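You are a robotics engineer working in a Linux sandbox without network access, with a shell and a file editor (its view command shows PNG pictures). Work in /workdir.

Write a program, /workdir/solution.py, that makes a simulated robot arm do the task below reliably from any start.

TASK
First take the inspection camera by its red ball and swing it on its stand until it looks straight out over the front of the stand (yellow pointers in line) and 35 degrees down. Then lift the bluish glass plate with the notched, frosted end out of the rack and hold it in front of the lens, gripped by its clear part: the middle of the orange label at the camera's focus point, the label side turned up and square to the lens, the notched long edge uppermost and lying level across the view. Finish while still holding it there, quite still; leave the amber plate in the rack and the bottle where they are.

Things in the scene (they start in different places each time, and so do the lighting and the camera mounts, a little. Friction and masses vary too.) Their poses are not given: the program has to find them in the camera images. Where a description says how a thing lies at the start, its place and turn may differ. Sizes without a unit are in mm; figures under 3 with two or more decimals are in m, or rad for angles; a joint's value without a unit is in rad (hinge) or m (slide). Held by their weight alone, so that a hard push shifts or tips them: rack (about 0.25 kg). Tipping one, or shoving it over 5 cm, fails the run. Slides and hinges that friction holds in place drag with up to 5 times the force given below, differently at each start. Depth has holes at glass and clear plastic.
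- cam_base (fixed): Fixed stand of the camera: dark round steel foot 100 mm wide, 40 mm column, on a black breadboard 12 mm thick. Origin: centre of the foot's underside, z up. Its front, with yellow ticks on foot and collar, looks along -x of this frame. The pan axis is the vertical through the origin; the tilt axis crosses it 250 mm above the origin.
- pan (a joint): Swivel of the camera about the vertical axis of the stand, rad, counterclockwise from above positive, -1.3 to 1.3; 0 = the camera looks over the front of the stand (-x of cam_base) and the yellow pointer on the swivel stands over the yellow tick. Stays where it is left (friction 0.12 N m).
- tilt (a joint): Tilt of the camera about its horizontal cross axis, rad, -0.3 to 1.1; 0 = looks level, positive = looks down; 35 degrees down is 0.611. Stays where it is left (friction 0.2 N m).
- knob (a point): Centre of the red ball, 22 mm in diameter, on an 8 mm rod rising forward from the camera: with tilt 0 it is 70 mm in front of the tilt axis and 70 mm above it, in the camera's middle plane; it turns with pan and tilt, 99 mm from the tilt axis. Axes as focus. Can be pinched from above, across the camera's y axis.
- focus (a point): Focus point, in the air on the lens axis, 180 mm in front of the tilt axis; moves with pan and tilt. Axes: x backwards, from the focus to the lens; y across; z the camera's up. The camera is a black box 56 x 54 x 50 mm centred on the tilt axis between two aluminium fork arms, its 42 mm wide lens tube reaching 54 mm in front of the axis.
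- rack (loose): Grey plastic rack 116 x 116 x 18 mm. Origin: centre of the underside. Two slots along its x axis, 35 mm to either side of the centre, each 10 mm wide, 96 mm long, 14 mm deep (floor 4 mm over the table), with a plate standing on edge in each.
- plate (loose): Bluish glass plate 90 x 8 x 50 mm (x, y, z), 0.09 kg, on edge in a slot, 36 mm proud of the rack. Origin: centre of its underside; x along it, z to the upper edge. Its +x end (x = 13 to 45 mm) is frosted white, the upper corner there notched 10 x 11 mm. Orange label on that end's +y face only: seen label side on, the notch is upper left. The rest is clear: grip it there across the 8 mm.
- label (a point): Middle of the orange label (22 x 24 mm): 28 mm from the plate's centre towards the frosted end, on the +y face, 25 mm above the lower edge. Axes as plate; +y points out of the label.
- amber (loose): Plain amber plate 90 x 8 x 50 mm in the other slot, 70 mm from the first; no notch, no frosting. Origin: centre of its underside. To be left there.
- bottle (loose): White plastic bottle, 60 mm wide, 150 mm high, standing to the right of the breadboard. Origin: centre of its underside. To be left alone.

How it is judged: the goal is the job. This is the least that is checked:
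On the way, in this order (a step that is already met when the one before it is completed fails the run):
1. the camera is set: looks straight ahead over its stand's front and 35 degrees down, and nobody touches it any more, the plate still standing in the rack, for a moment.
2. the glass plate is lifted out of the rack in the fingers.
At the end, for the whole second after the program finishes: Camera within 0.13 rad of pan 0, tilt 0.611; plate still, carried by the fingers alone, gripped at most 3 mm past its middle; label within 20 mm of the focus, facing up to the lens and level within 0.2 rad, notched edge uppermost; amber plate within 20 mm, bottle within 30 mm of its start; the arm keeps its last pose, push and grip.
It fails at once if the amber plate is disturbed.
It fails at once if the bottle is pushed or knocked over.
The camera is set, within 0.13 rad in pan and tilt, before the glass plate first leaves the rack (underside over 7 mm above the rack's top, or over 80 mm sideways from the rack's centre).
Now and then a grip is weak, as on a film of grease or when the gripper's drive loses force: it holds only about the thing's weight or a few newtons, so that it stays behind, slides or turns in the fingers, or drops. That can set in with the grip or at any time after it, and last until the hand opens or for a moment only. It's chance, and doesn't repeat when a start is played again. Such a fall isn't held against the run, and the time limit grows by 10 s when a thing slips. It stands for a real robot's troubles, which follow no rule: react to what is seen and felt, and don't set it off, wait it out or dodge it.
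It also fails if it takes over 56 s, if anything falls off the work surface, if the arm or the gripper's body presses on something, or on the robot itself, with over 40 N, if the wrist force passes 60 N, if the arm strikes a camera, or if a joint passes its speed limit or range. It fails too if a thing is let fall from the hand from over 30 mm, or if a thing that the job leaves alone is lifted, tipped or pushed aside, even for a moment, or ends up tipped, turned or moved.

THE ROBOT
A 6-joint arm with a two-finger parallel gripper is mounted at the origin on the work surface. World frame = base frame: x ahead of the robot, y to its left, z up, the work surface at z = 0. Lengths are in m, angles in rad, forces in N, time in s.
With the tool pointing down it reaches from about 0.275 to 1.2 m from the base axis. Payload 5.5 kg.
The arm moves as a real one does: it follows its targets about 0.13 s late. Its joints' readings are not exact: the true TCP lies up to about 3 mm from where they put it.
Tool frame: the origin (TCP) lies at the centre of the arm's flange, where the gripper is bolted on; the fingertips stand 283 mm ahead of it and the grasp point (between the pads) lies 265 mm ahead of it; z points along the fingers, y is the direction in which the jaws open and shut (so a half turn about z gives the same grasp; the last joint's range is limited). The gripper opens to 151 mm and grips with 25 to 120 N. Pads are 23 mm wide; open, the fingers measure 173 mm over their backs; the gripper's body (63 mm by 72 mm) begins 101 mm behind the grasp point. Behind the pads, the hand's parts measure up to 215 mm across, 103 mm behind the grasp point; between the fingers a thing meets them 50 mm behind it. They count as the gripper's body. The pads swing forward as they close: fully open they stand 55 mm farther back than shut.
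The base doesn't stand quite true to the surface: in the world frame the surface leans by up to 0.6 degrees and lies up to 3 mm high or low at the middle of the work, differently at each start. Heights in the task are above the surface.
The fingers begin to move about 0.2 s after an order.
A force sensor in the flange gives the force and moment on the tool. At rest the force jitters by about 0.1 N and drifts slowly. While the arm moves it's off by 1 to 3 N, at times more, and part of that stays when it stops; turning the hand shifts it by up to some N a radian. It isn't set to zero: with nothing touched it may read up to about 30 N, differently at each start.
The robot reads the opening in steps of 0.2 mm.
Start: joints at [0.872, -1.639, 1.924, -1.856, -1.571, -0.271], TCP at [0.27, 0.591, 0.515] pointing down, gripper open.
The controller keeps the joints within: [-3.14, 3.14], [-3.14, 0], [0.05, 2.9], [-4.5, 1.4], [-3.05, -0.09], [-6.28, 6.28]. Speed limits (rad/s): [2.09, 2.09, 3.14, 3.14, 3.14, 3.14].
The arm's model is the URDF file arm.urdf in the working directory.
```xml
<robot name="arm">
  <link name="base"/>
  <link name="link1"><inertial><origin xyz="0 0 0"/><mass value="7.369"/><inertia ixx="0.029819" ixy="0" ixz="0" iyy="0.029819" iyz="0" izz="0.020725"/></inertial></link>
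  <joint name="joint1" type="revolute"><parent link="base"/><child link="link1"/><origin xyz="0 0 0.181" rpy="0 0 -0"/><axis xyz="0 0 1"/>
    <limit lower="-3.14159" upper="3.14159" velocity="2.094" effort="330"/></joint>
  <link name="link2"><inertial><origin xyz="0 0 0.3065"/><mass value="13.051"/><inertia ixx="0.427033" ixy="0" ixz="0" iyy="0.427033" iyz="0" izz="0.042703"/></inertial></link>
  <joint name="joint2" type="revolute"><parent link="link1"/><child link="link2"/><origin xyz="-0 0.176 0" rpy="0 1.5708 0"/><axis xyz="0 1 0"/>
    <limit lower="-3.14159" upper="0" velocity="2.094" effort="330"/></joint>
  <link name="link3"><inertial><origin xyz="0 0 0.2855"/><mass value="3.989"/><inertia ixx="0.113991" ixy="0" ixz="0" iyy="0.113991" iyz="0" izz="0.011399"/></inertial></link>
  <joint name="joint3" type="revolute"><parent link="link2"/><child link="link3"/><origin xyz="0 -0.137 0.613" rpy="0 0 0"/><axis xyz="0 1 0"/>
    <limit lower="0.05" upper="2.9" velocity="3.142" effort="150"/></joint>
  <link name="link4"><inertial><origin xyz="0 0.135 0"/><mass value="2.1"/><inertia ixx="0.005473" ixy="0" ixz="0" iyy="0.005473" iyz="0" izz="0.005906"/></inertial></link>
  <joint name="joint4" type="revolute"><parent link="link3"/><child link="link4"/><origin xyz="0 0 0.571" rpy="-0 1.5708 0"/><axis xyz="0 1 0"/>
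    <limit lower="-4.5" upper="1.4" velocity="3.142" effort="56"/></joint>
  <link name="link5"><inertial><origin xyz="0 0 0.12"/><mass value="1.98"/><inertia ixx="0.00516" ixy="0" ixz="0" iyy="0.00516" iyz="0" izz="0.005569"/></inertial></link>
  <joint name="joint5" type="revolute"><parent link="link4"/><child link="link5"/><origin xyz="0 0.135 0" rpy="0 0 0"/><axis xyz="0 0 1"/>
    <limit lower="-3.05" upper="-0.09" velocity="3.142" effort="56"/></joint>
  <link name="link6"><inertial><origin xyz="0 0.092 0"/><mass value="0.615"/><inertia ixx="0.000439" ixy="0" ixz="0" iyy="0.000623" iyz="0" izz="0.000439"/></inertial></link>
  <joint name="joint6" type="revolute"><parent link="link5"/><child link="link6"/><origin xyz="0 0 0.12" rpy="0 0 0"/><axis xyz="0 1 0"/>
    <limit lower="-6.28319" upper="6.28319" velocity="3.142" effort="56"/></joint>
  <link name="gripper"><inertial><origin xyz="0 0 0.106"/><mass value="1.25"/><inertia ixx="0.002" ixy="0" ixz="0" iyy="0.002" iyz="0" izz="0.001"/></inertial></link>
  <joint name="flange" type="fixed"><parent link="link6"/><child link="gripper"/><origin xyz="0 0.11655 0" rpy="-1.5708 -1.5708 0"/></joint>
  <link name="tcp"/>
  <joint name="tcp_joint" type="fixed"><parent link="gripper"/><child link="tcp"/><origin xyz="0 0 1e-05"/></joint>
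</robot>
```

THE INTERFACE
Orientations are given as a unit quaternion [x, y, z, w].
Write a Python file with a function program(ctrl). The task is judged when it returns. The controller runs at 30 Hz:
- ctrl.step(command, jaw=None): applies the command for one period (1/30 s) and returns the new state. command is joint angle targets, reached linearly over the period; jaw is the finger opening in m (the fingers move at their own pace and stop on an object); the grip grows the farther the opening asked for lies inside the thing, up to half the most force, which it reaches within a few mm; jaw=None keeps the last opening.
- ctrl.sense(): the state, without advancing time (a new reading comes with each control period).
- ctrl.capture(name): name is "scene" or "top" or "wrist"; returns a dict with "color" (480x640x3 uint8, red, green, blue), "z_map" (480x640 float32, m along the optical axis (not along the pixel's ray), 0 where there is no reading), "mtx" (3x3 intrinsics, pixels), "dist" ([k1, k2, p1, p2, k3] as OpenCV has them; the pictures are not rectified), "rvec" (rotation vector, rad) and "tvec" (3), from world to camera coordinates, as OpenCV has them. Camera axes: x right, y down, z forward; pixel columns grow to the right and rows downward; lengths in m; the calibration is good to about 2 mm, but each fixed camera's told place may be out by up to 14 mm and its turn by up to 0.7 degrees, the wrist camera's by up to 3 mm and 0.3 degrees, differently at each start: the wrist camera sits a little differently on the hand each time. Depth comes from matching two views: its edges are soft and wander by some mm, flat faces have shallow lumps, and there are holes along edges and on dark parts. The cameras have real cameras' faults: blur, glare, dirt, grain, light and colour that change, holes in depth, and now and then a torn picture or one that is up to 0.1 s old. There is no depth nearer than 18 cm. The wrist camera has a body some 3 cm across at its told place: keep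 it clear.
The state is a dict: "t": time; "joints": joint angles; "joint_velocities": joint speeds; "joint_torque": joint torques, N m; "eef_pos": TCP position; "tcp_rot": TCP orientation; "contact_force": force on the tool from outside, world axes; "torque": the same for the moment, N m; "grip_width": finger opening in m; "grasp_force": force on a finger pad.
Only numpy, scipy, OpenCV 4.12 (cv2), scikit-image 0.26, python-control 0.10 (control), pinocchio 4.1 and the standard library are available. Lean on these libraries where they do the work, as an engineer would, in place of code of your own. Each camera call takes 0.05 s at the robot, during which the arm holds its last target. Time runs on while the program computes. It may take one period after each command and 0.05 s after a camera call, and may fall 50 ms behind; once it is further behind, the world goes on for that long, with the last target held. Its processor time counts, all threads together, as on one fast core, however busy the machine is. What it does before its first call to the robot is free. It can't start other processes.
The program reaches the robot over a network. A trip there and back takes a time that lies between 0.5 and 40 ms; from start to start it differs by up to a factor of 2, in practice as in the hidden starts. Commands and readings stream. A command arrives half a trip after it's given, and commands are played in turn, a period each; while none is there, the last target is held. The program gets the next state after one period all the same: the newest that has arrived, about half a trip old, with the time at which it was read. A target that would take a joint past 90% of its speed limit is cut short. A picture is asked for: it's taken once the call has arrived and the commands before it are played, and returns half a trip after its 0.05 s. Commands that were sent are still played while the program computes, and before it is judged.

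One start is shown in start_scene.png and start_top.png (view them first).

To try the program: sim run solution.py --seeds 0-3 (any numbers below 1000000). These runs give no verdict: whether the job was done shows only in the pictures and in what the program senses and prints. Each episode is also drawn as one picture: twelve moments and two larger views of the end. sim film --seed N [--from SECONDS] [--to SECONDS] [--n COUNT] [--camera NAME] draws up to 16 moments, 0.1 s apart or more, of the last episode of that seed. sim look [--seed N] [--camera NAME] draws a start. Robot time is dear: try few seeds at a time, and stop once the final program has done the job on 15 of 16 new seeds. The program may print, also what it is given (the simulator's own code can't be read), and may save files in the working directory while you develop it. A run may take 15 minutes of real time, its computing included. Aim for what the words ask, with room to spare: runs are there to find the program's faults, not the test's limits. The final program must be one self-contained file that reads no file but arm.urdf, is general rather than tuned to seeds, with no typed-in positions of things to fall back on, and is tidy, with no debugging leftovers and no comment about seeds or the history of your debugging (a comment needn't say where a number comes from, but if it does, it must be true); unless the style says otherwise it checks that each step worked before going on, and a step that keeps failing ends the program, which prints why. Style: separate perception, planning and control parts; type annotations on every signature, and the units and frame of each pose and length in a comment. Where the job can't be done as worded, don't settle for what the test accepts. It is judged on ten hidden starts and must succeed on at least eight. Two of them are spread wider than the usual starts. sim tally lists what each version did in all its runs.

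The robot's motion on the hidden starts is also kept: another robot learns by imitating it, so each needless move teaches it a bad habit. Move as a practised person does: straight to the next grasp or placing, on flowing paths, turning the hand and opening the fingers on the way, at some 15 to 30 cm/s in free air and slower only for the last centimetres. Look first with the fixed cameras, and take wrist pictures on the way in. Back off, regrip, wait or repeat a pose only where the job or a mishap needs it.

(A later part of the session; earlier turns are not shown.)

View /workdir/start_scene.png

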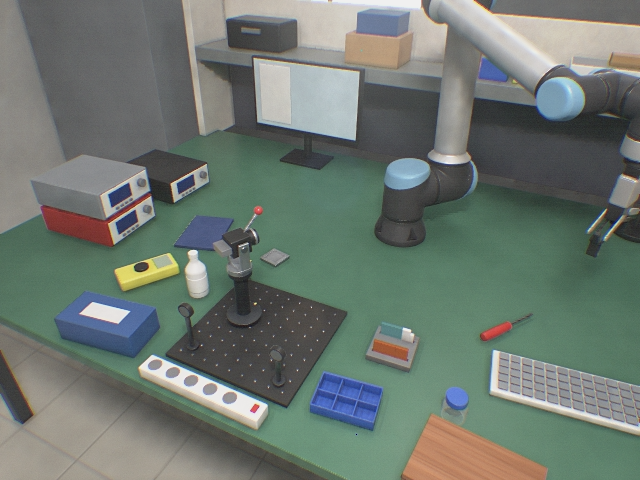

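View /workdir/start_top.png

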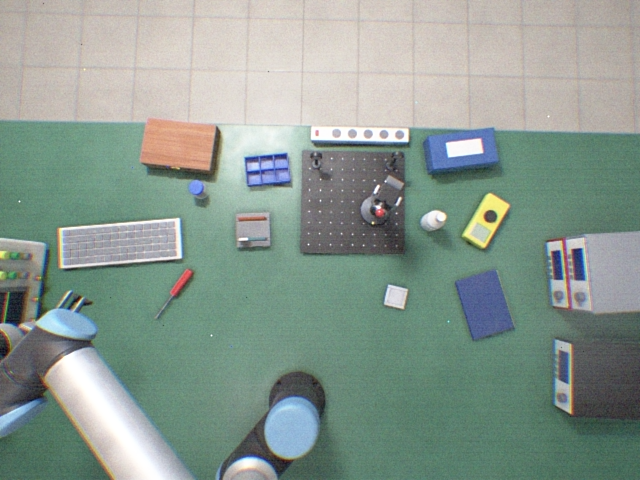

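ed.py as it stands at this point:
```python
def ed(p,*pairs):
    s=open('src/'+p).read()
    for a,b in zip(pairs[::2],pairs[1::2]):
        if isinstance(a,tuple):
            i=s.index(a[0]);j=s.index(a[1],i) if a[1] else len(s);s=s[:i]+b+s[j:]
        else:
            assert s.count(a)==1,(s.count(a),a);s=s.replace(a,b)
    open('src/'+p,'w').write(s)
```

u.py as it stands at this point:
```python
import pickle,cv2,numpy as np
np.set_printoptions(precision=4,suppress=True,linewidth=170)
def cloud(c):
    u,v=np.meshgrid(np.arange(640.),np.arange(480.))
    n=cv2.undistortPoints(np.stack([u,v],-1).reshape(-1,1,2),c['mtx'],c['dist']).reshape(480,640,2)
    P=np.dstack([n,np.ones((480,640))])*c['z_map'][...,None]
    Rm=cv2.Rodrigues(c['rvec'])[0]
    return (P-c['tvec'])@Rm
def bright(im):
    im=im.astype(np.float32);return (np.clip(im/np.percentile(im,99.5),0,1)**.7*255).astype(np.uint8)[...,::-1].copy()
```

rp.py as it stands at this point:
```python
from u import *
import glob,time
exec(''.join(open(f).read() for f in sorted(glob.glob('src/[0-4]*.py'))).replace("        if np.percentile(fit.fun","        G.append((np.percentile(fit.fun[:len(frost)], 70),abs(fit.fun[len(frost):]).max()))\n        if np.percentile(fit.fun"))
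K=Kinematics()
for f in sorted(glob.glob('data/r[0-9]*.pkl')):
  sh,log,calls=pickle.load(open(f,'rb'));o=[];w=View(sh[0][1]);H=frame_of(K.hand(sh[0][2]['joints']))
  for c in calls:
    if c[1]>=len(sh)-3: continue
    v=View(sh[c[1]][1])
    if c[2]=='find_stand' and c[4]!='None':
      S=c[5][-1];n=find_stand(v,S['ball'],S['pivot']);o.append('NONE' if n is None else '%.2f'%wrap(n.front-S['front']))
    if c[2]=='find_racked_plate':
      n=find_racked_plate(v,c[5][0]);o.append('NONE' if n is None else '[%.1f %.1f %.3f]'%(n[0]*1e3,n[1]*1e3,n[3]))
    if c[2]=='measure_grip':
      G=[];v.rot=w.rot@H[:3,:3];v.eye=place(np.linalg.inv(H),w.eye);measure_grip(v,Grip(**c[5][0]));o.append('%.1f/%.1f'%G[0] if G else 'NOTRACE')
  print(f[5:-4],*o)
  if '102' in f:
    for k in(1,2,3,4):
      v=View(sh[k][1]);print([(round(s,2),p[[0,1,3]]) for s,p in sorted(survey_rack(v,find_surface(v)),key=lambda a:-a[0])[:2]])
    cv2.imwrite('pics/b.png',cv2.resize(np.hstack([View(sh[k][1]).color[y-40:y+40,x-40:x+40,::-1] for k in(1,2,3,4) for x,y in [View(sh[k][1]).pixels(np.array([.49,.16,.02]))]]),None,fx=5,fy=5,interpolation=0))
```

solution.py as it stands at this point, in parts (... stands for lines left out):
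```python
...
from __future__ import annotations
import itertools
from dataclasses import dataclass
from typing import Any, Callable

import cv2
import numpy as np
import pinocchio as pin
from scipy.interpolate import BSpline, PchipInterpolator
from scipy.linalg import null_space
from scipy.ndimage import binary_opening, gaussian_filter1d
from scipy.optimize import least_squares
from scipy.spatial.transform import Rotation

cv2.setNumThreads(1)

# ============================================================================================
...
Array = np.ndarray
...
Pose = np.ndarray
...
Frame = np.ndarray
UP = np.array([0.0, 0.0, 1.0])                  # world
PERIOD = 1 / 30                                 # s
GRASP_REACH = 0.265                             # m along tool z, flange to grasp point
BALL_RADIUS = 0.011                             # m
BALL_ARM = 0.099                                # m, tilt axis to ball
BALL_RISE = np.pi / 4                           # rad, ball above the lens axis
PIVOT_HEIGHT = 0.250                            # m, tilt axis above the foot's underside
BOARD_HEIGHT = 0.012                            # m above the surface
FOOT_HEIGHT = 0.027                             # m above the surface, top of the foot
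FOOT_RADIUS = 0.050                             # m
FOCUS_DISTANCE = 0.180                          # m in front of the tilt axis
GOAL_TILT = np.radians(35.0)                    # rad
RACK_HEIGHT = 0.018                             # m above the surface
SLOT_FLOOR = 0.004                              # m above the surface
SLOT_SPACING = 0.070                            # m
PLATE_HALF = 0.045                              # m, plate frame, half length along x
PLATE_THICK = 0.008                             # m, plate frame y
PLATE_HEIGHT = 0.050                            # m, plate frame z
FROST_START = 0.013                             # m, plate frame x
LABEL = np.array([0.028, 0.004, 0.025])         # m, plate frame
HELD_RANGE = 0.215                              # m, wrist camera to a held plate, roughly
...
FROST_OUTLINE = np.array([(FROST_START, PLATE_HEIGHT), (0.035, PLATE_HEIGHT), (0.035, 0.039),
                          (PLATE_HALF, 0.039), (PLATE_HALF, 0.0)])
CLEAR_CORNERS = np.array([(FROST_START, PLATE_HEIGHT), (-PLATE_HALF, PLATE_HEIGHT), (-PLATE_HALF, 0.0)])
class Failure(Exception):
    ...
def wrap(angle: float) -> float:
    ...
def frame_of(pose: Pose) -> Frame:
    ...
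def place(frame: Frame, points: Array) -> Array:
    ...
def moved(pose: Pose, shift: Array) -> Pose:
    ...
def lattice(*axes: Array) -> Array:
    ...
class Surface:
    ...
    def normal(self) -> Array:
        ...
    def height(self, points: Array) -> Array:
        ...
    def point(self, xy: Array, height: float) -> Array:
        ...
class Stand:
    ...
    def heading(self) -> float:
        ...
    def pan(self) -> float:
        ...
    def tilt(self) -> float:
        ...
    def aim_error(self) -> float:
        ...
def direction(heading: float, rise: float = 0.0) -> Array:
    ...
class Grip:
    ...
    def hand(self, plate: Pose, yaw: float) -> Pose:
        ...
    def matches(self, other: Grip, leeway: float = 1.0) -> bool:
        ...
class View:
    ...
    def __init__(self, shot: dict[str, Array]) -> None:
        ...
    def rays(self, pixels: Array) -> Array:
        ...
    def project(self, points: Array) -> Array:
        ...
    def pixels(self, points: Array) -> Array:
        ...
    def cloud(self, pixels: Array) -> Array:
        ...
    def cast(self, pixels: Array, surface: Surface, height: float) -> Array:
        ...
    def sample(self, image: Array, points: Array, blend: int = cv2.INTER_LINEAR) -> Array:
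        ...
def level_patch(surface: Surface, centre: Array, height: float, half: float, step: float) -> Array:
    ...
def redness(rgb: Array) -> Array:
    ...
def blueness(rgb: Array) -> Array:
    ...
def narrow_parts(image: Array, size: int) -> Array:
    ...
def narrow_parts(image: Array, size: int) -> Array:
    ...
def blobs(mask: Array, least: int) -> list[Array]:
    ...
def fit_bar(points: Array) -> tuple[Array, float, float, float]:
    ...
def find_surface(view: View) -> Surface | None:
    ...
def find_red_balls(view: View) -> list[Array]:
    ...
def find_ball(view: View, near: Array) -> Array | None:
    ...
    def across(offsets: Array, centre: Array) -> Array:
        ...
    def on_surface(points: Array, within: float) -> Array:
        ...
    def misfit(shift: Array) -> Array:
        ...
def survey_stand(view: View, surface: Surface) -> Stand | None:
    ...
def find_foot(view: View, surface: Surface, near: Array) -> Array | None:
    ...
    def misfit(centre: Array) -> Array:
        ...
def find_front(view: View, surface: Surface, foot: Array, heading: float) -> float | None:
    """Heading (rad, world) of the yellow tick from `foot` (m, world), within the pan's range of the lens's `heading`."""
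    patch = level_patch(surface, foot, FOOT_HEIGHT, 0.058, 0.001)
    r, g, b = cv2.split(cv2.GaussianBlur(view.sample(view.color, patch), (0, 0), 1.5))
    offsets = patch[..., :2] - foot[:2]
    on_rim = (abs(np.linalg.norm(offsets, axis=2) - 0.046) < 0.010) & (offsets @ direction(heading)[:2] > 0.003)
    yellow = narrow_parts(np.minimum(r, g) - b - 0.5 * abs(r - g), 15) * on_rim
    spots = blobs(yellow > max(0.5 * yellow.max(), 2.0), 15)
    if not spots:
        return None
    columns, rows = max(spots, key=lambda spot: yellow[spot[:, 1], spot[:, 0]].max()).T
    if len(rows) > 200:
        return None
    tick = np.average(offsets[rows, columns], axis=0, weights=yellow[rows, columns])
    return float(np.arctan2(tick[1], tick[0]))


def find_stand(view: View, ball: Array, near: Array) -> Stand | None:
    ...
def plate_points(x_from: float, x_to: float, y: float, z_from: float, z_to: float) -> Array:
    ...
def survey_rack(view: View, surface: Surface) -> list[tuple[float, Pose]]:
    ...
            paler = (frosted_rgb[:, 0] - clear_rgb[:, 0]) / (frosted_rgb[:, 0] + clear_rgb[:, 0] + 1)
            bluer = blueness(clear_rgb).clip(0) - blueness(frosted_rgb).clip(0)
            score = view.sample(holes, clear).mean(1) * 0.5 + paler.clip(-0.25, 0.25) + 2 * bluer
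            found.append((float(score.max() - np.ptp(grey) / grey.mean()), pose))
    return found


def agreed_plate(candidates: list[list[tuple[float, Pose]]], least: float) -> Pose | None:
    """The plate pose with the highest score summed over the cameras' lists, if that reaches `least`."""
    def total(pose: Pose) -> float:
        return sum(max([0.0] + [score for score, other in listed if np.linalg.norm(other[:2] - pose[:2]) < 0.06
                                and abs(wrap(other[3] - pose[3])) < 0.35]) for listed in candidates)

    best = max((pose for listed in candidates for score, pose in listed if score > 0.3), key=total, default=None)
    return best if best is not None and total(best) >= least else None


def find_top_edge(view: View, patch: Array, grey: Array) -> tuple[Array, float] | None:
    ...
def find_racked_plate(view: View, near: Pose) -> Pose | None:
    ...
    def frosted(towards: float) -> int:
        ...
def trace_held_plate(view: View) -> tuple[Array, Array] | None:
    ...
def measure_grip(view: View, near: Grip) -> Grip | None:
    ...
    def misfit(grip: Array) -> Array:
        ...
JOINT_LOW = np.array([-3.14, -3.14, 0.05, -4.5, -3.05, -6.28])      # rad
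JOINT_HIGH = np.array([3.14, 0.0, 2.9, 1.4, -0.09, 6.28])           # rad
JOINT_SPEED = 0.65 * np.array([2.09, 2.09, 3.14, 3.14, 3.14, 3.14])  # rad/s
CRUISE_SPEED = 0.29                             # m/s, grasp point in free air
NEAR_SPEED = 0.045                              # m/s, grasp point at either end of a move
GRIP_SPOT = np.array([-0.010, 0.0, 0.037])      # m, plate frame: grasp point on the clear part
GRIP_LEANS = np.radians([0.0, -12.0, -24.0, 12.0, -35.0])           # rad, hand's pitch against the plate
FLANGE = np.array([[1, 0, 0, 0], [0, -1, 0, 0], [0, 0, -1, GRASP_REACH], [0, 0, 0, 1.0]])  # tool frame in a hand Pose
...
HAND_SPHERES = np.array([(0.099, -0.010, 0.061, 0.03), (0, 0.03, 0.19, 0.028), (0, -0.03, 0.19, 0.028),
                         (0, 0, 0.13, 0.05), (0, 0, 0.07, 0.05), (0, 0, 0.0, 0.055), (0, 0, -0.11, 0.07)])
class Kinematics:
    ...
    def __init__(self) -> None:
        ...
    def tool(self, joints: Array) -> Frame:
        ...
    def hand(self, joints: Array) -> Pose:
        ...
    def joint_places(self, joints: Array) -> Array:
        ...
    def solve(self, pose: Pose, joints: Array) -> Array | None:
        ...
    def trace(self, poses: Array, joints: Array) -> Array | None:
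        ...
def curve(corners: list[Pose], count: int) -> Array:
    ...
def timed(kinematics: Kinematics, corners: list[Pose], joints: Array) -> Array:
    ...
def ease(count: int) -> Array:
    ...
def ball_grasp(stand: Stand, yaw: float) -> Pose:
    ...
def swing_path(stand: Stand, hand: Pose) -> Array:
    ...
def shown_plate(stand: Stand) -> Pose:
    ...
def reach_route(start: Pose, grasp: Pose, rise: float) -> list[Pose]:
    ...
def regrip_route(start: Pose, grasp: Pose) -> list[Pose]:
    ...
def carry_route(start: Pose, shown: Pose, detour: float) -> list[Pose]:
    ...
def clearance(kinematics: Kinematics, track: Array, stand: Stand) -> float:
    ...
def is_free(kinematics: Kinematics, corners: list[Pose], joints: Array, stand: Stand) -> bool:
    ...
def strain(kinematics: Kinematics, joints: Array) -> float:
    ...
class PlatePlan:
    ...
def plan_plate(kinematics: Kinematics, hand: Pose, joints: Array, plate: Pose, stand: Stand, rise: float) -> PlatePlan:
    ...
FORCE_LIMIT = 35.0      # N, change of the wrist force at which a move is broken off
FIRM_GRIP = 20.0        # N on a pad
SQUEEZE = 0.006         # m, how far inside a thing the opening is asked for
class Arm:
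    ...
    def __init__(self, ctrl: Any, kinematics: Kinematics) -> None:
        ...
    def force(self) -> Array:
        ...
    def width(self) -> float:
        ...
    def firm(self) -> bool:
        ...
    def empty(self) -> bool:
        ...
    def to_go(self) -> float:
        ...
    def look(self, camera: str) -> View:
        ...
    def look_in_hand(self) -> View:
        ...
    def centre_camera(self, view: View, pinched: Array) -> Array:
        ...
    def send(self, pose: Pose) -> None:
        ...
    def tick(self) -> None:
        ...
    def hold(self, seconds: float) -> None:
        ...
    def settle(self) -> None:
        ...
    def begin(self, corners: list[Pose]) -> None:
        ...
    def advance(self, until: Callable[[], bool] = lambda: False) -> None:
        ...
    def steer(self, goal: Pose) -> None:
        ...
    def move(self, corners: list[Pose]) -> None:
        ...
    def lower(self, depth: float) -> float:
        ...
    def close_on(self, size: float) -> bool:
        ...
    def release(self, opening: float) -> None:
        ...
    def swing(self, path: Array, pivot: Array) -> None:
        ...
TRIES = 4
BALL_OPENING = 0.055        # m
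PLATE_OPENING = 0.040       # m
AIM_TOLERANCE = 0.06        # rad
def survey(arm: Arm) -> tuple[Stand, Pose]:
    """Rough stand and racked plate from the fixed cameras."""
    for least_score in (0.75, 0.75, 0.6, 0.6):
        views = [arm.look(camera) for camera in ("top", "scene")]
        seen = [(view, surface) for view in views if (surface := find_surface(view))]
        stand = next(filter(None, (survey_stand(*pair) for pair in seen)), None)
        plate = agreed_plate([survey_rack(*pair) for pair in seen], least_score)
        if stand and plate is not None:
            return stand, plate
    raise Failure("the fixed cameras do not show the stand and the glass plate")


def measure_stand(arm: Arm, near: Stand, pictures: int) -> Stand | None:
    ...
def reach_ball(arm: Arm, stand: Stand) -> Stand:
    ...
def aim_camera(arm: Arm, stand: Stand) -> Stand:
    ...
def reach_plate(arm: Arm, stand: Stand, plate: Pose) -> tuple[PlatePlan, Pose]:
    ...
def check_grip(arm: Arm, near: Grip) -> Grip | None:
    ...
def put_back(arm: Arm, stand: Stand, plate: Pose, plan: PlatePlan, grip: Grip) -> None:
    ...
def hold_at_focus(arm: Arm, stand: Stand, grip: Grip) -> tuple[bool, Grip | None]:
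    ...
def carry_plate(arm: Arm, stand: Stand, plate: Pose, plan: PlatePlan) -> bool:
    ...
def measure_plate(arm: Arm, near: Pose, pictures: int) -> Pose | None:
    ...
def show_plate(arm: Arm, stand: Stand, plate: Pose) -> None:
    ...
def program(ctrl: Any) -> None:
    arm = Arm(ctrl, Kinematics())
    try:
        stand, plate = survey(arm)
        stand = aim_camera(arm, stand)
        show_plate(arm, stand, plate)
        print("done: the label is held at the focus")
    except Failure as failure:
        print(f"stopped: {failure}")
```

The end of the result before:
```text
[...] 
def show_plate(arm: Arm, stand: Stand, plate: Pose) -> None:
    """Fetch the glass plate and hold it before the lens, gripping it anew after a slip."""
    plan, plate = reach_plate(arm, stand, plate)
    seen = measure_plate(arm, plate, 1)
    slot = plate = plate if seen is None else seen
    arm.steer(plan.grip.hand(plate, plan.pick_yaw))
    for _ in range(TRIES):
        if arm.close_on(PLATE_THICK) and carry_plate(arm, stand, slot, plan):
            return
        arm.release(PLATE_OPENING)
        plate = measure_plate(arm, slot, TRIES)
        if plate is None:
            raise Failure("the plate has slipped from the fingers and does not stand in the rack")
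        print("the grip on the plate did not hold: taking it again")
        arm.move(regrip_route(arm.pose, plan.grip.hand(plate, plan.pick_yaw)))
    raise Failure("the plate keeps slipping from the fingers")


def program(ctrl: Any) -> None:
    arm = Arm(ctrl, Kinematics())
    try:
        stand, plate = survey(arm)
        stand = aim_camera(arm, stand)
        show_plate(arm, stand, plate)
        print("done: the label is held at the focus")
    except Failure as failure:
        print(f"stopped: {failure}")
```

```bash
cd /workdir; python3 - <<'E'
from ed import ed
ed('0head.py','binary_opening, ','')
ed('1perc.py',"from `foot` (m, world), within the pan's range of the lens's `heading`.","from `foot` (m, world), on the side of the lens's `heading`.")
ed('4job.py','print("done: the label is held at the focus")','print(f"done: camera at pan {stand.pan:.3f}, tilt {stand.tilt:.3f} rad, label held at its focus")')
E
cat src/[0-4]*.py > solution.py; python3 -m pyflakes solution.py; sim run solution.py --seeds 2000-2007
```

```text
seed 2000: ran (15.56 s)
  peaks (forces smoothed over 0.04 s; joint_speed as a share of its limit): {'wrist_N': 13.47, 'joint_speed': 0.58}
  printed:
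    done: camera at pan 0.004, tilt 0.606 rad, label held at its focus
seed 2001: ran (17.17 s)
  peaks (forces smoothed over 0.04 s; joint_speed as a share of its limit): {'wrist_N': 16.89, 'joint_speed': 0.65}
  printed:
    done: camera at pan -0.029, tilt 0.599 rad, label held at its focus
seed 2002: ran (15.73 s)
  peaks (forces smoothed over 0.04 s; joint_speed as a share of its limit): {'wrist_N': 17.68, 'joint_speed': 0.59}
  printed:
    done: camera at pan 0.011, tilt 0.605 rad, label held at its focus
seed 2003: ran (15.59 s)
  peaks (forces smoothed over 0.04 s; joint_speed as a share of its limit): {'wrist_N': 18.83, 'joint_speed': 0.45}
  printed:
    done: camera at pan 0.007, tilt 0.597 rad, label held at its focus
seed 2004: ran (16.37 s, 0.07 s of it while the program computed)
  peaks (forces smoothed over 0.04 s; joint_speed as a share of its limit): {'wrist_N': 15.58, 'joint_speed': 0.58}
  printed:
    done: camera at pan 0.004, tilt 0.610 rad, label held at its focus
seed 2005: ran (16.86 s)
  peaks (forces smoothed over 0.04 s; joint_speed as a share of its limit): {'wrist_N': 11.8, 'joint_speed': 0.43}
  printed:
    done: camera at pan -0.000, tilt 0.610 rad, label held at its focus
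seed 2006: ran (16.28 s, 0.06 s of it while the program computed)
  peaks (forces smoothed over 0.04 s; joint_speed as a share of its limit): {'wrist_N': 14.25, 'joint_speed': 0.65}
  printed:
    done: camera at pan 0.006, tilt 0.609 rad, label held at its focus
seed 2007: ran (16.39 s)
  peaks (forces smoothed over 0.04 s; joint_speed as a share of its limit): {'wrist_N': 14.7, 'joint_speed': 0.4}
  printed:
    done: camera at pan -0.012, tilt 0.604 rad, label held at its focus
seed 2000 drawn, picture: /workdir/pics/film_91_2000.png
seed 2001 drawn, picture: /workdir/pics/film_91_2001.png
seed 2002 drawn, picture: /workdir/pics/film_91_2002.png
seed 2003 drawn, picture: /workdir/pics/film_91_2003.png
seed 2004 drawn, picture: /workdir/pics/film_91_2004.png
seed 2005 drawn, picture: /workdir/pics/film_91_2005.png
seed 2006 drawn, picture: /workdir/pics/film_91_2006.png
seed 2007 drawn, picture: /workdir/pics/film_91_2007.png
8 run
```

```bash
cd /workdir; sim run solution.py --seeds 2008-2015 | grep -v drawn; python3 - <<'E'
from u import *
import glob
for n in(0,1):
  r=[]
  for i in range(2000+8*n,2008+8*n):
    im=cv2.imread(glob.glob(f'pics/film_*_{i}.png')[0]);x=np.hstack([bright(im[775:1025,:420,::-1]),cv2.resize(im[805:955,770:1040],None,fx=5/3,fy=5/3,interpolation=2)]);cv2.putText(x,str(i),(5,20),0,.7,(0,255,255),2);r.append(x)
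  cv2.imwrite(f'pics/e{n}.png',np.vstack([np.hstack(r[k:k+2]) for k in range(0,8,2)]))
E
```

View /workdir/pics/e0.png

View /workdir/pics/e1.png

```text
seed 2008: ran (16.2 s)
  peaks (forces smoothed over 0.04 s; joint_speed as a share of its limit): {'wrist_N': 12.65, 'joint_speed': 0.66}
  printed:
    done: camera at pan 0.001, tilt 0.604 rad, label held at its focus
seed 2009: ran (18.5 s)
  peaks (forces smoothed over 0.04 s; joint_speed as a share of its limit): {'wrist_N': 15.9, 'joint_speed': 0.47}
  printed:
    the grip on the plate did not hold: taking it again
    done: camera at pan 0.000, tilt 0.605 rad, label held at its focus
seed 2010: ran (15.82 s)
  peaks (forces smoothed over 0.04 s; joint_speed as a share of its limit): {'wrist_N': 15.03, 'joint_speed': 0.44}
  printed:
    done: camera at pan -0.006, tilt 0.604 rad, label held at its focus
seed 2011: ran (16.33 s, 0.05 s of it while the program computed)
  peaks (forces smoothed over 0.04 s; joint_speed as a share of its limit): {'wrist_N': 17.55, 'joint_speed': 0.65}
  printed:
    done: camera at pan 0.005, tilt 0.602 rad, label held at its focus
seed 2012: ran (18.06 s)
  peaks (forces smoothed over 0.04 s; joint_speed as a share of its limit): {'wrist_N': 15.39, 'joint_speed': 0.58}
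  printed:
    done: camera at pan 0.010, tilt 0.601 rad, label held at its focus
seed 2013: ran (16.37 s)
  peaks (forces smoothed over 0.04 s; joint_speed as a share of its limit): {'wrist_N': 8.79, 'joint_speed': 0.67}
  printed:
    done: camera at pan -0.017, tilt 0.610 rad, label held at its focus
seed 2014: ran (15.92 s)
  peaks (forces smoothed over 0.04 s; joint_speed as a share of its limit): {'wrist_N': 17.17, 'joint_speed': 0.41}
  printed:
    done: camera at pan -0.017, tilt 0.601 rad, label held at its focus
seed 2015: ran (17.08 s, 0.06 s of it while the program computed)
  peaks (forces smoothed over 0.04 s; joint_speed as a share of its limit): {'wrist_N': 16.55, 'joint_speed': 0.65}
  printed:
    done: camera at pan 0.011, tilt 0.606 rad, label held at its focus
8 run
```

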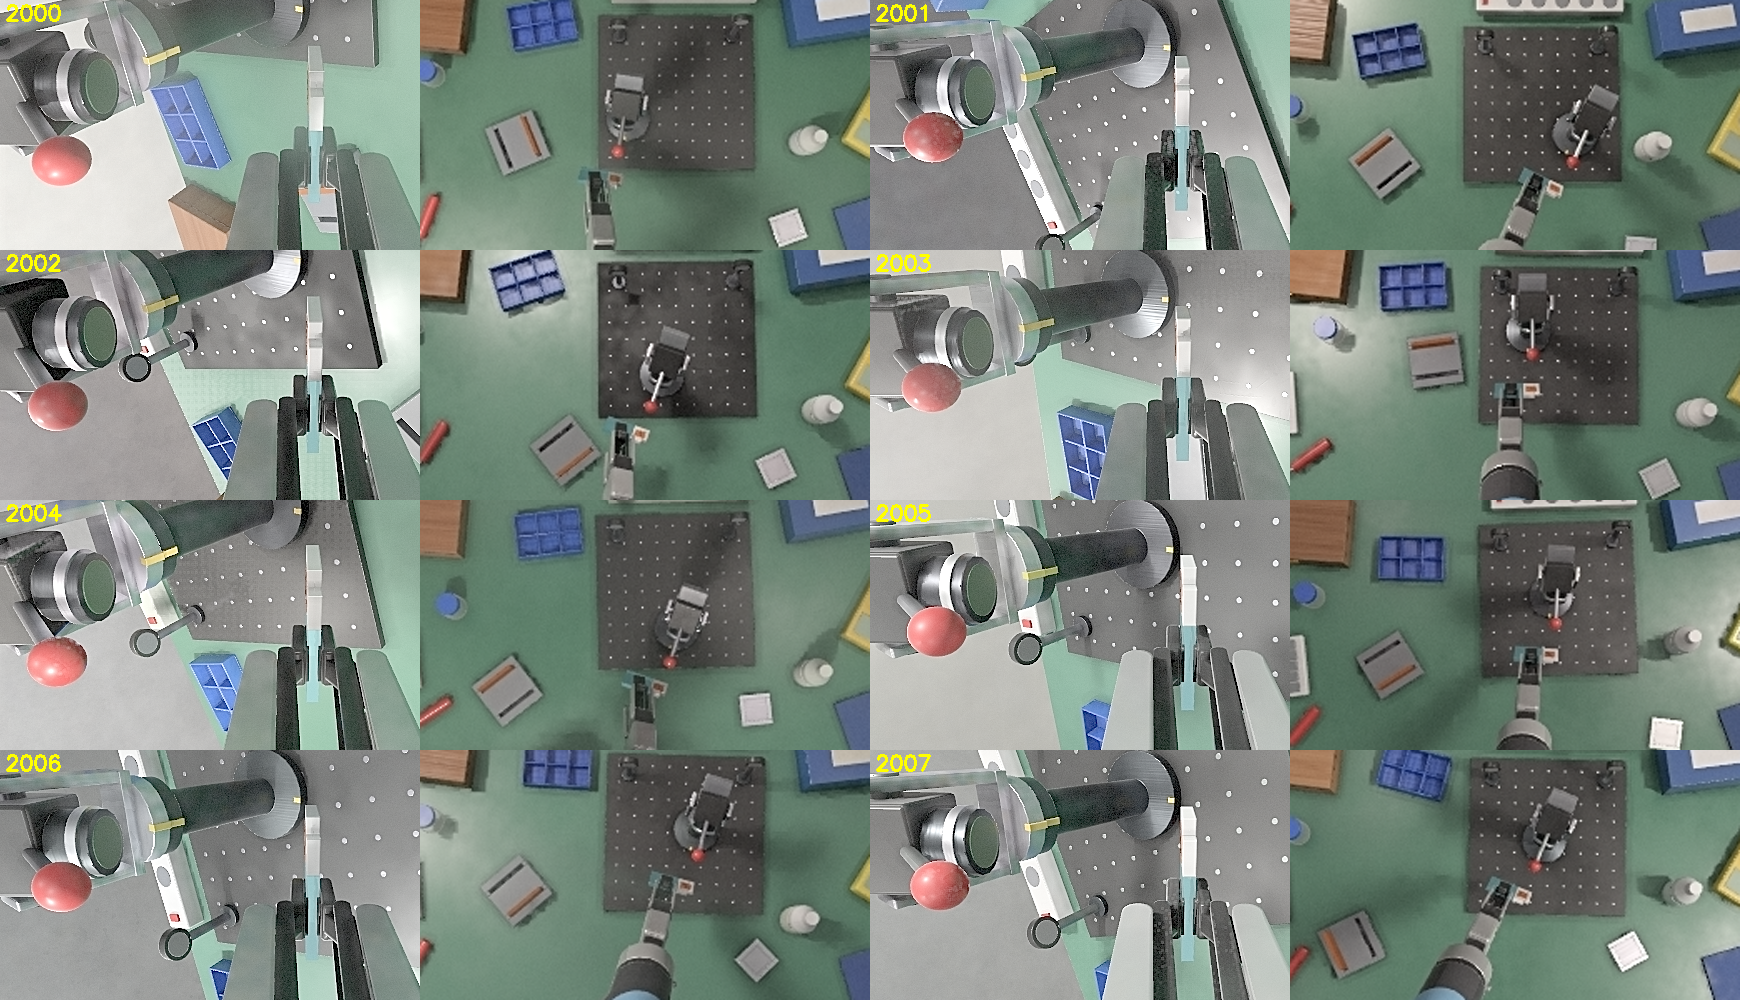

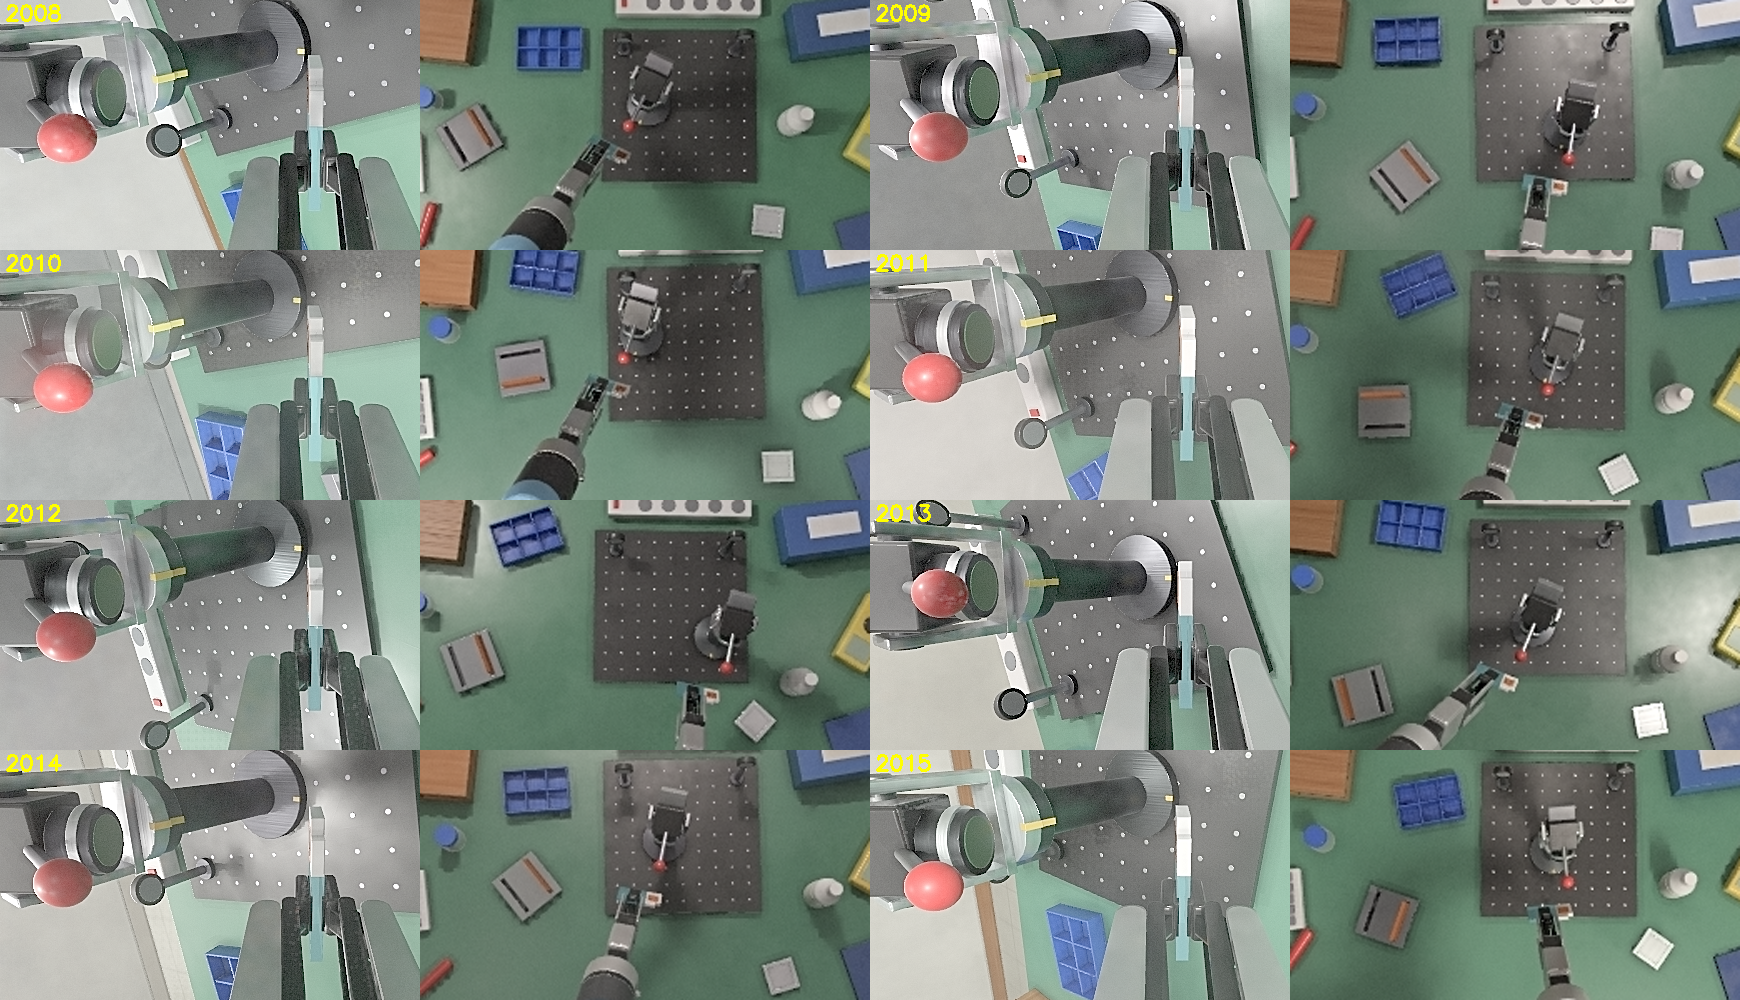

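```bash
cd /workdir; sim film --seed 2009 --from 11.3 --to 15.5 --n 12 --camera wrist; cp "$(ls -t pics/*.png | head -1)" pics/z.png; sim tally | tail -25; python3 - <<'E'
from u import *
import glob,ast
exec(open('solution.py').read())
o=[]
for f in sorted(glob.glob('data/r[0-9]*.pkl')):
  sh,log,calls=pickle.load(open(f,'rb'));p=[c for c in calls if c[2]=='agreed_plate'][-1][5][-1];C=[]
  for k in(1,-2):
    v=View(sh[k][1]);P=level_patch(Surface(np.zeros(2),0.),p,.04,.11,.001);r=redness(cv2.GaussianBlur(v.sample(v.color,P),(0,0),2))
    b=[b for b in blobs(r>.5*np.percentile(r,99.3),200)];C.append(max(b,key=len).mean(0) if b else np.full(2,np.nan))
  o.append((f[6:-4],round(float(np.linalg.norm(C[0]-C[1])),1)))
print(o)
t=ast.parse(open('solution.py').read())
print('unannotated',[n.name for n in ast.walk(t) if isinstance(n,ast.FunctionDef) and (n.returns is None or any(a.annotation is None and a.arg!='self' for a in n.args.args))])
E
grep -n -i -e seed -e 'open(' -e pickle solution.py; wc -l solution.py; mkdir -p devtools; mv v*.py grab*.py kin.py u.py ed.py fin.py pl.py rp.py sv.py old_perc.py dev.py *.sh *.txt src data devtools/; ls
```

View /workdir/pics/z.png

```text
picture: /workdir/pics/part_0_2009.png
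versions 1-11: 71 runs
version 12, dev.py: 1 runs, on seeds 8; peak wrist force 12 N, highest fall 74 mm, largest shift of a thing to be left alone 0 mm
version 13, dev.py: 1 runs, on seeds 6; peak wrist force 15 N, highest fall 0 mm, largest shift of a thing to be left alone 0 mm
version 14, dev.py: 1 runs, on seeds 5; peak wrist force 16 N, highest fall 0 mm, largest shift of a thing to be left alone 0 mm
version 15, dev.py: 1 runs, on seeds 1; peak wrist force 17 N, highest fall 0 mm, largest shift of a thing to be left alone 0 mm
version 16, dev.py: 1 runs, on seeds 8; peak wrist force 12 N, highest fall 0 mm, largest shift of a thing to be left alone 0 mm
version 17, dev.py: 1 runs, on seeds 3; peak wrist force 15 N, highest fall 0 mm, largest shift of a thing to be left alone 0 mm
version 18, dev.py: 1 runs, on seeds 9; peak wrist force 15 N, highest fall 0 mm, largest shift of a thing to be left alone 0 mm
version 19, dev.py: 2 runs, on seeds 1,8; peak wrist force 17 N, highest fall 0 mm, largest shift of a thing to be left alone 0 mm
version 20, dev.py: 1 runs, on seeds 4; peak wrist force 16 N, highest fall 0 mm, largest shift of a thing to be left alone 0 mm
version 21, dev.py: 1 runs, on seeds 102; peak wrist force 12 N, highest fall 0 mm, largest shift of a thing to be left alone 0 mm
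version 22, dev.py: 1 runs, on seeds 102; peak wrist force 12 N, highest fall 0 mm, largest shift of a thing to be left alone 0 mm
version 23, solution.py as it stands: 16 runs, on seeds 2000-2015; peak wrist force 19 N, highest fall 0 mm, largest shift of a thing to be left alone 0 mm
[('0', 1.4), ('1', 1.0), ('10', 1.9), ('102', 0.2), ('107', 0.7), ('11', 1.8), ('110', 0.0), ('112', 1.5), ('118', 0.9), ('12', 0.6), ('120', 0.6), ('127', 1.1), ('13', 27.0), ('2', 1.1), ('3', 0.2), ('4', 2.3), ('5', 2.2), ('6', 1.8), ('7', 0.2), ('8', 1.1), ('9', 5.5)]
unannotated []
1141 solution.py
arm.urdf
devtools
pics
solution.py
start_scene.png
start_top.png
```

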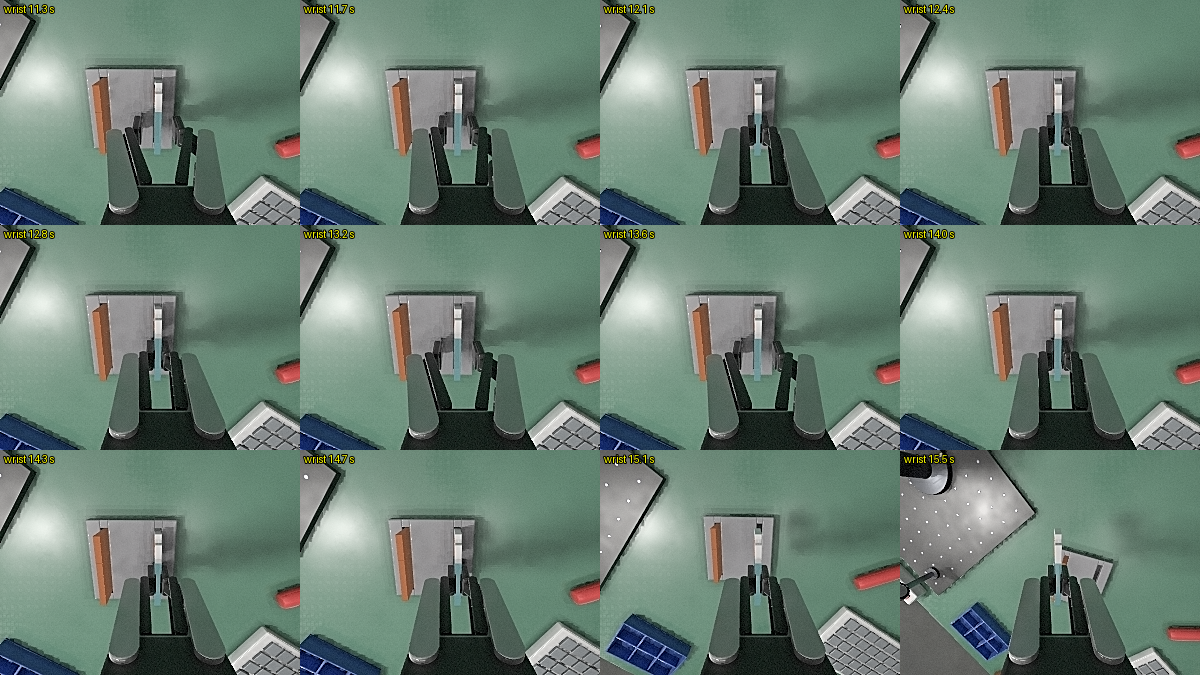

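```bash
cd /workdir; python3 -c "
import pickle,cv2,numpy as np
sh=pickle.load(open('devtools/data/r13.pkl','rb'))[0]
cv2.imwrite('pics/z.png',cv2.resize(np.hstack([sh[k][1]['color'][220:320,190:300,::-1] for k in(1,-2)]),None,fx=5,fy=5,interpolation=2))"
```

View /workdir/pics/z.png

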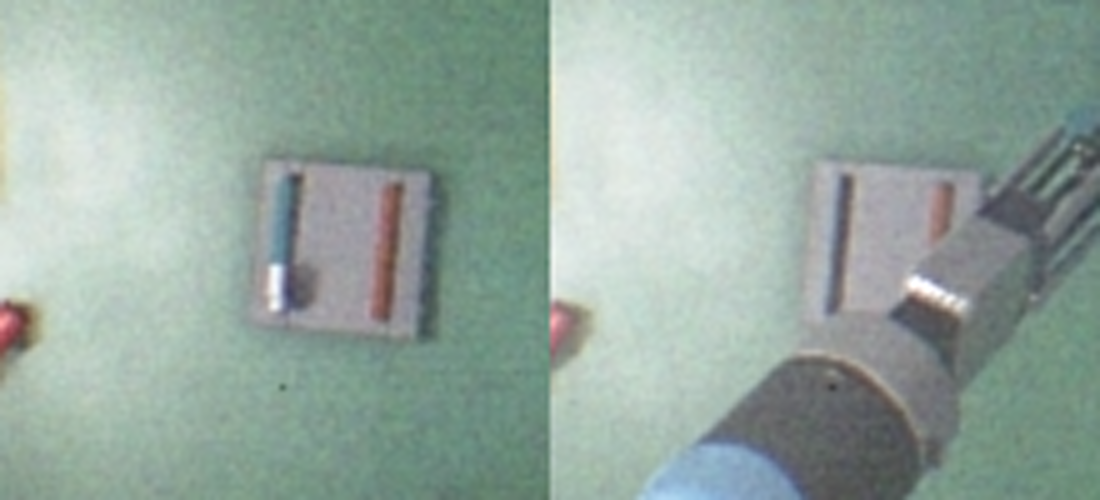

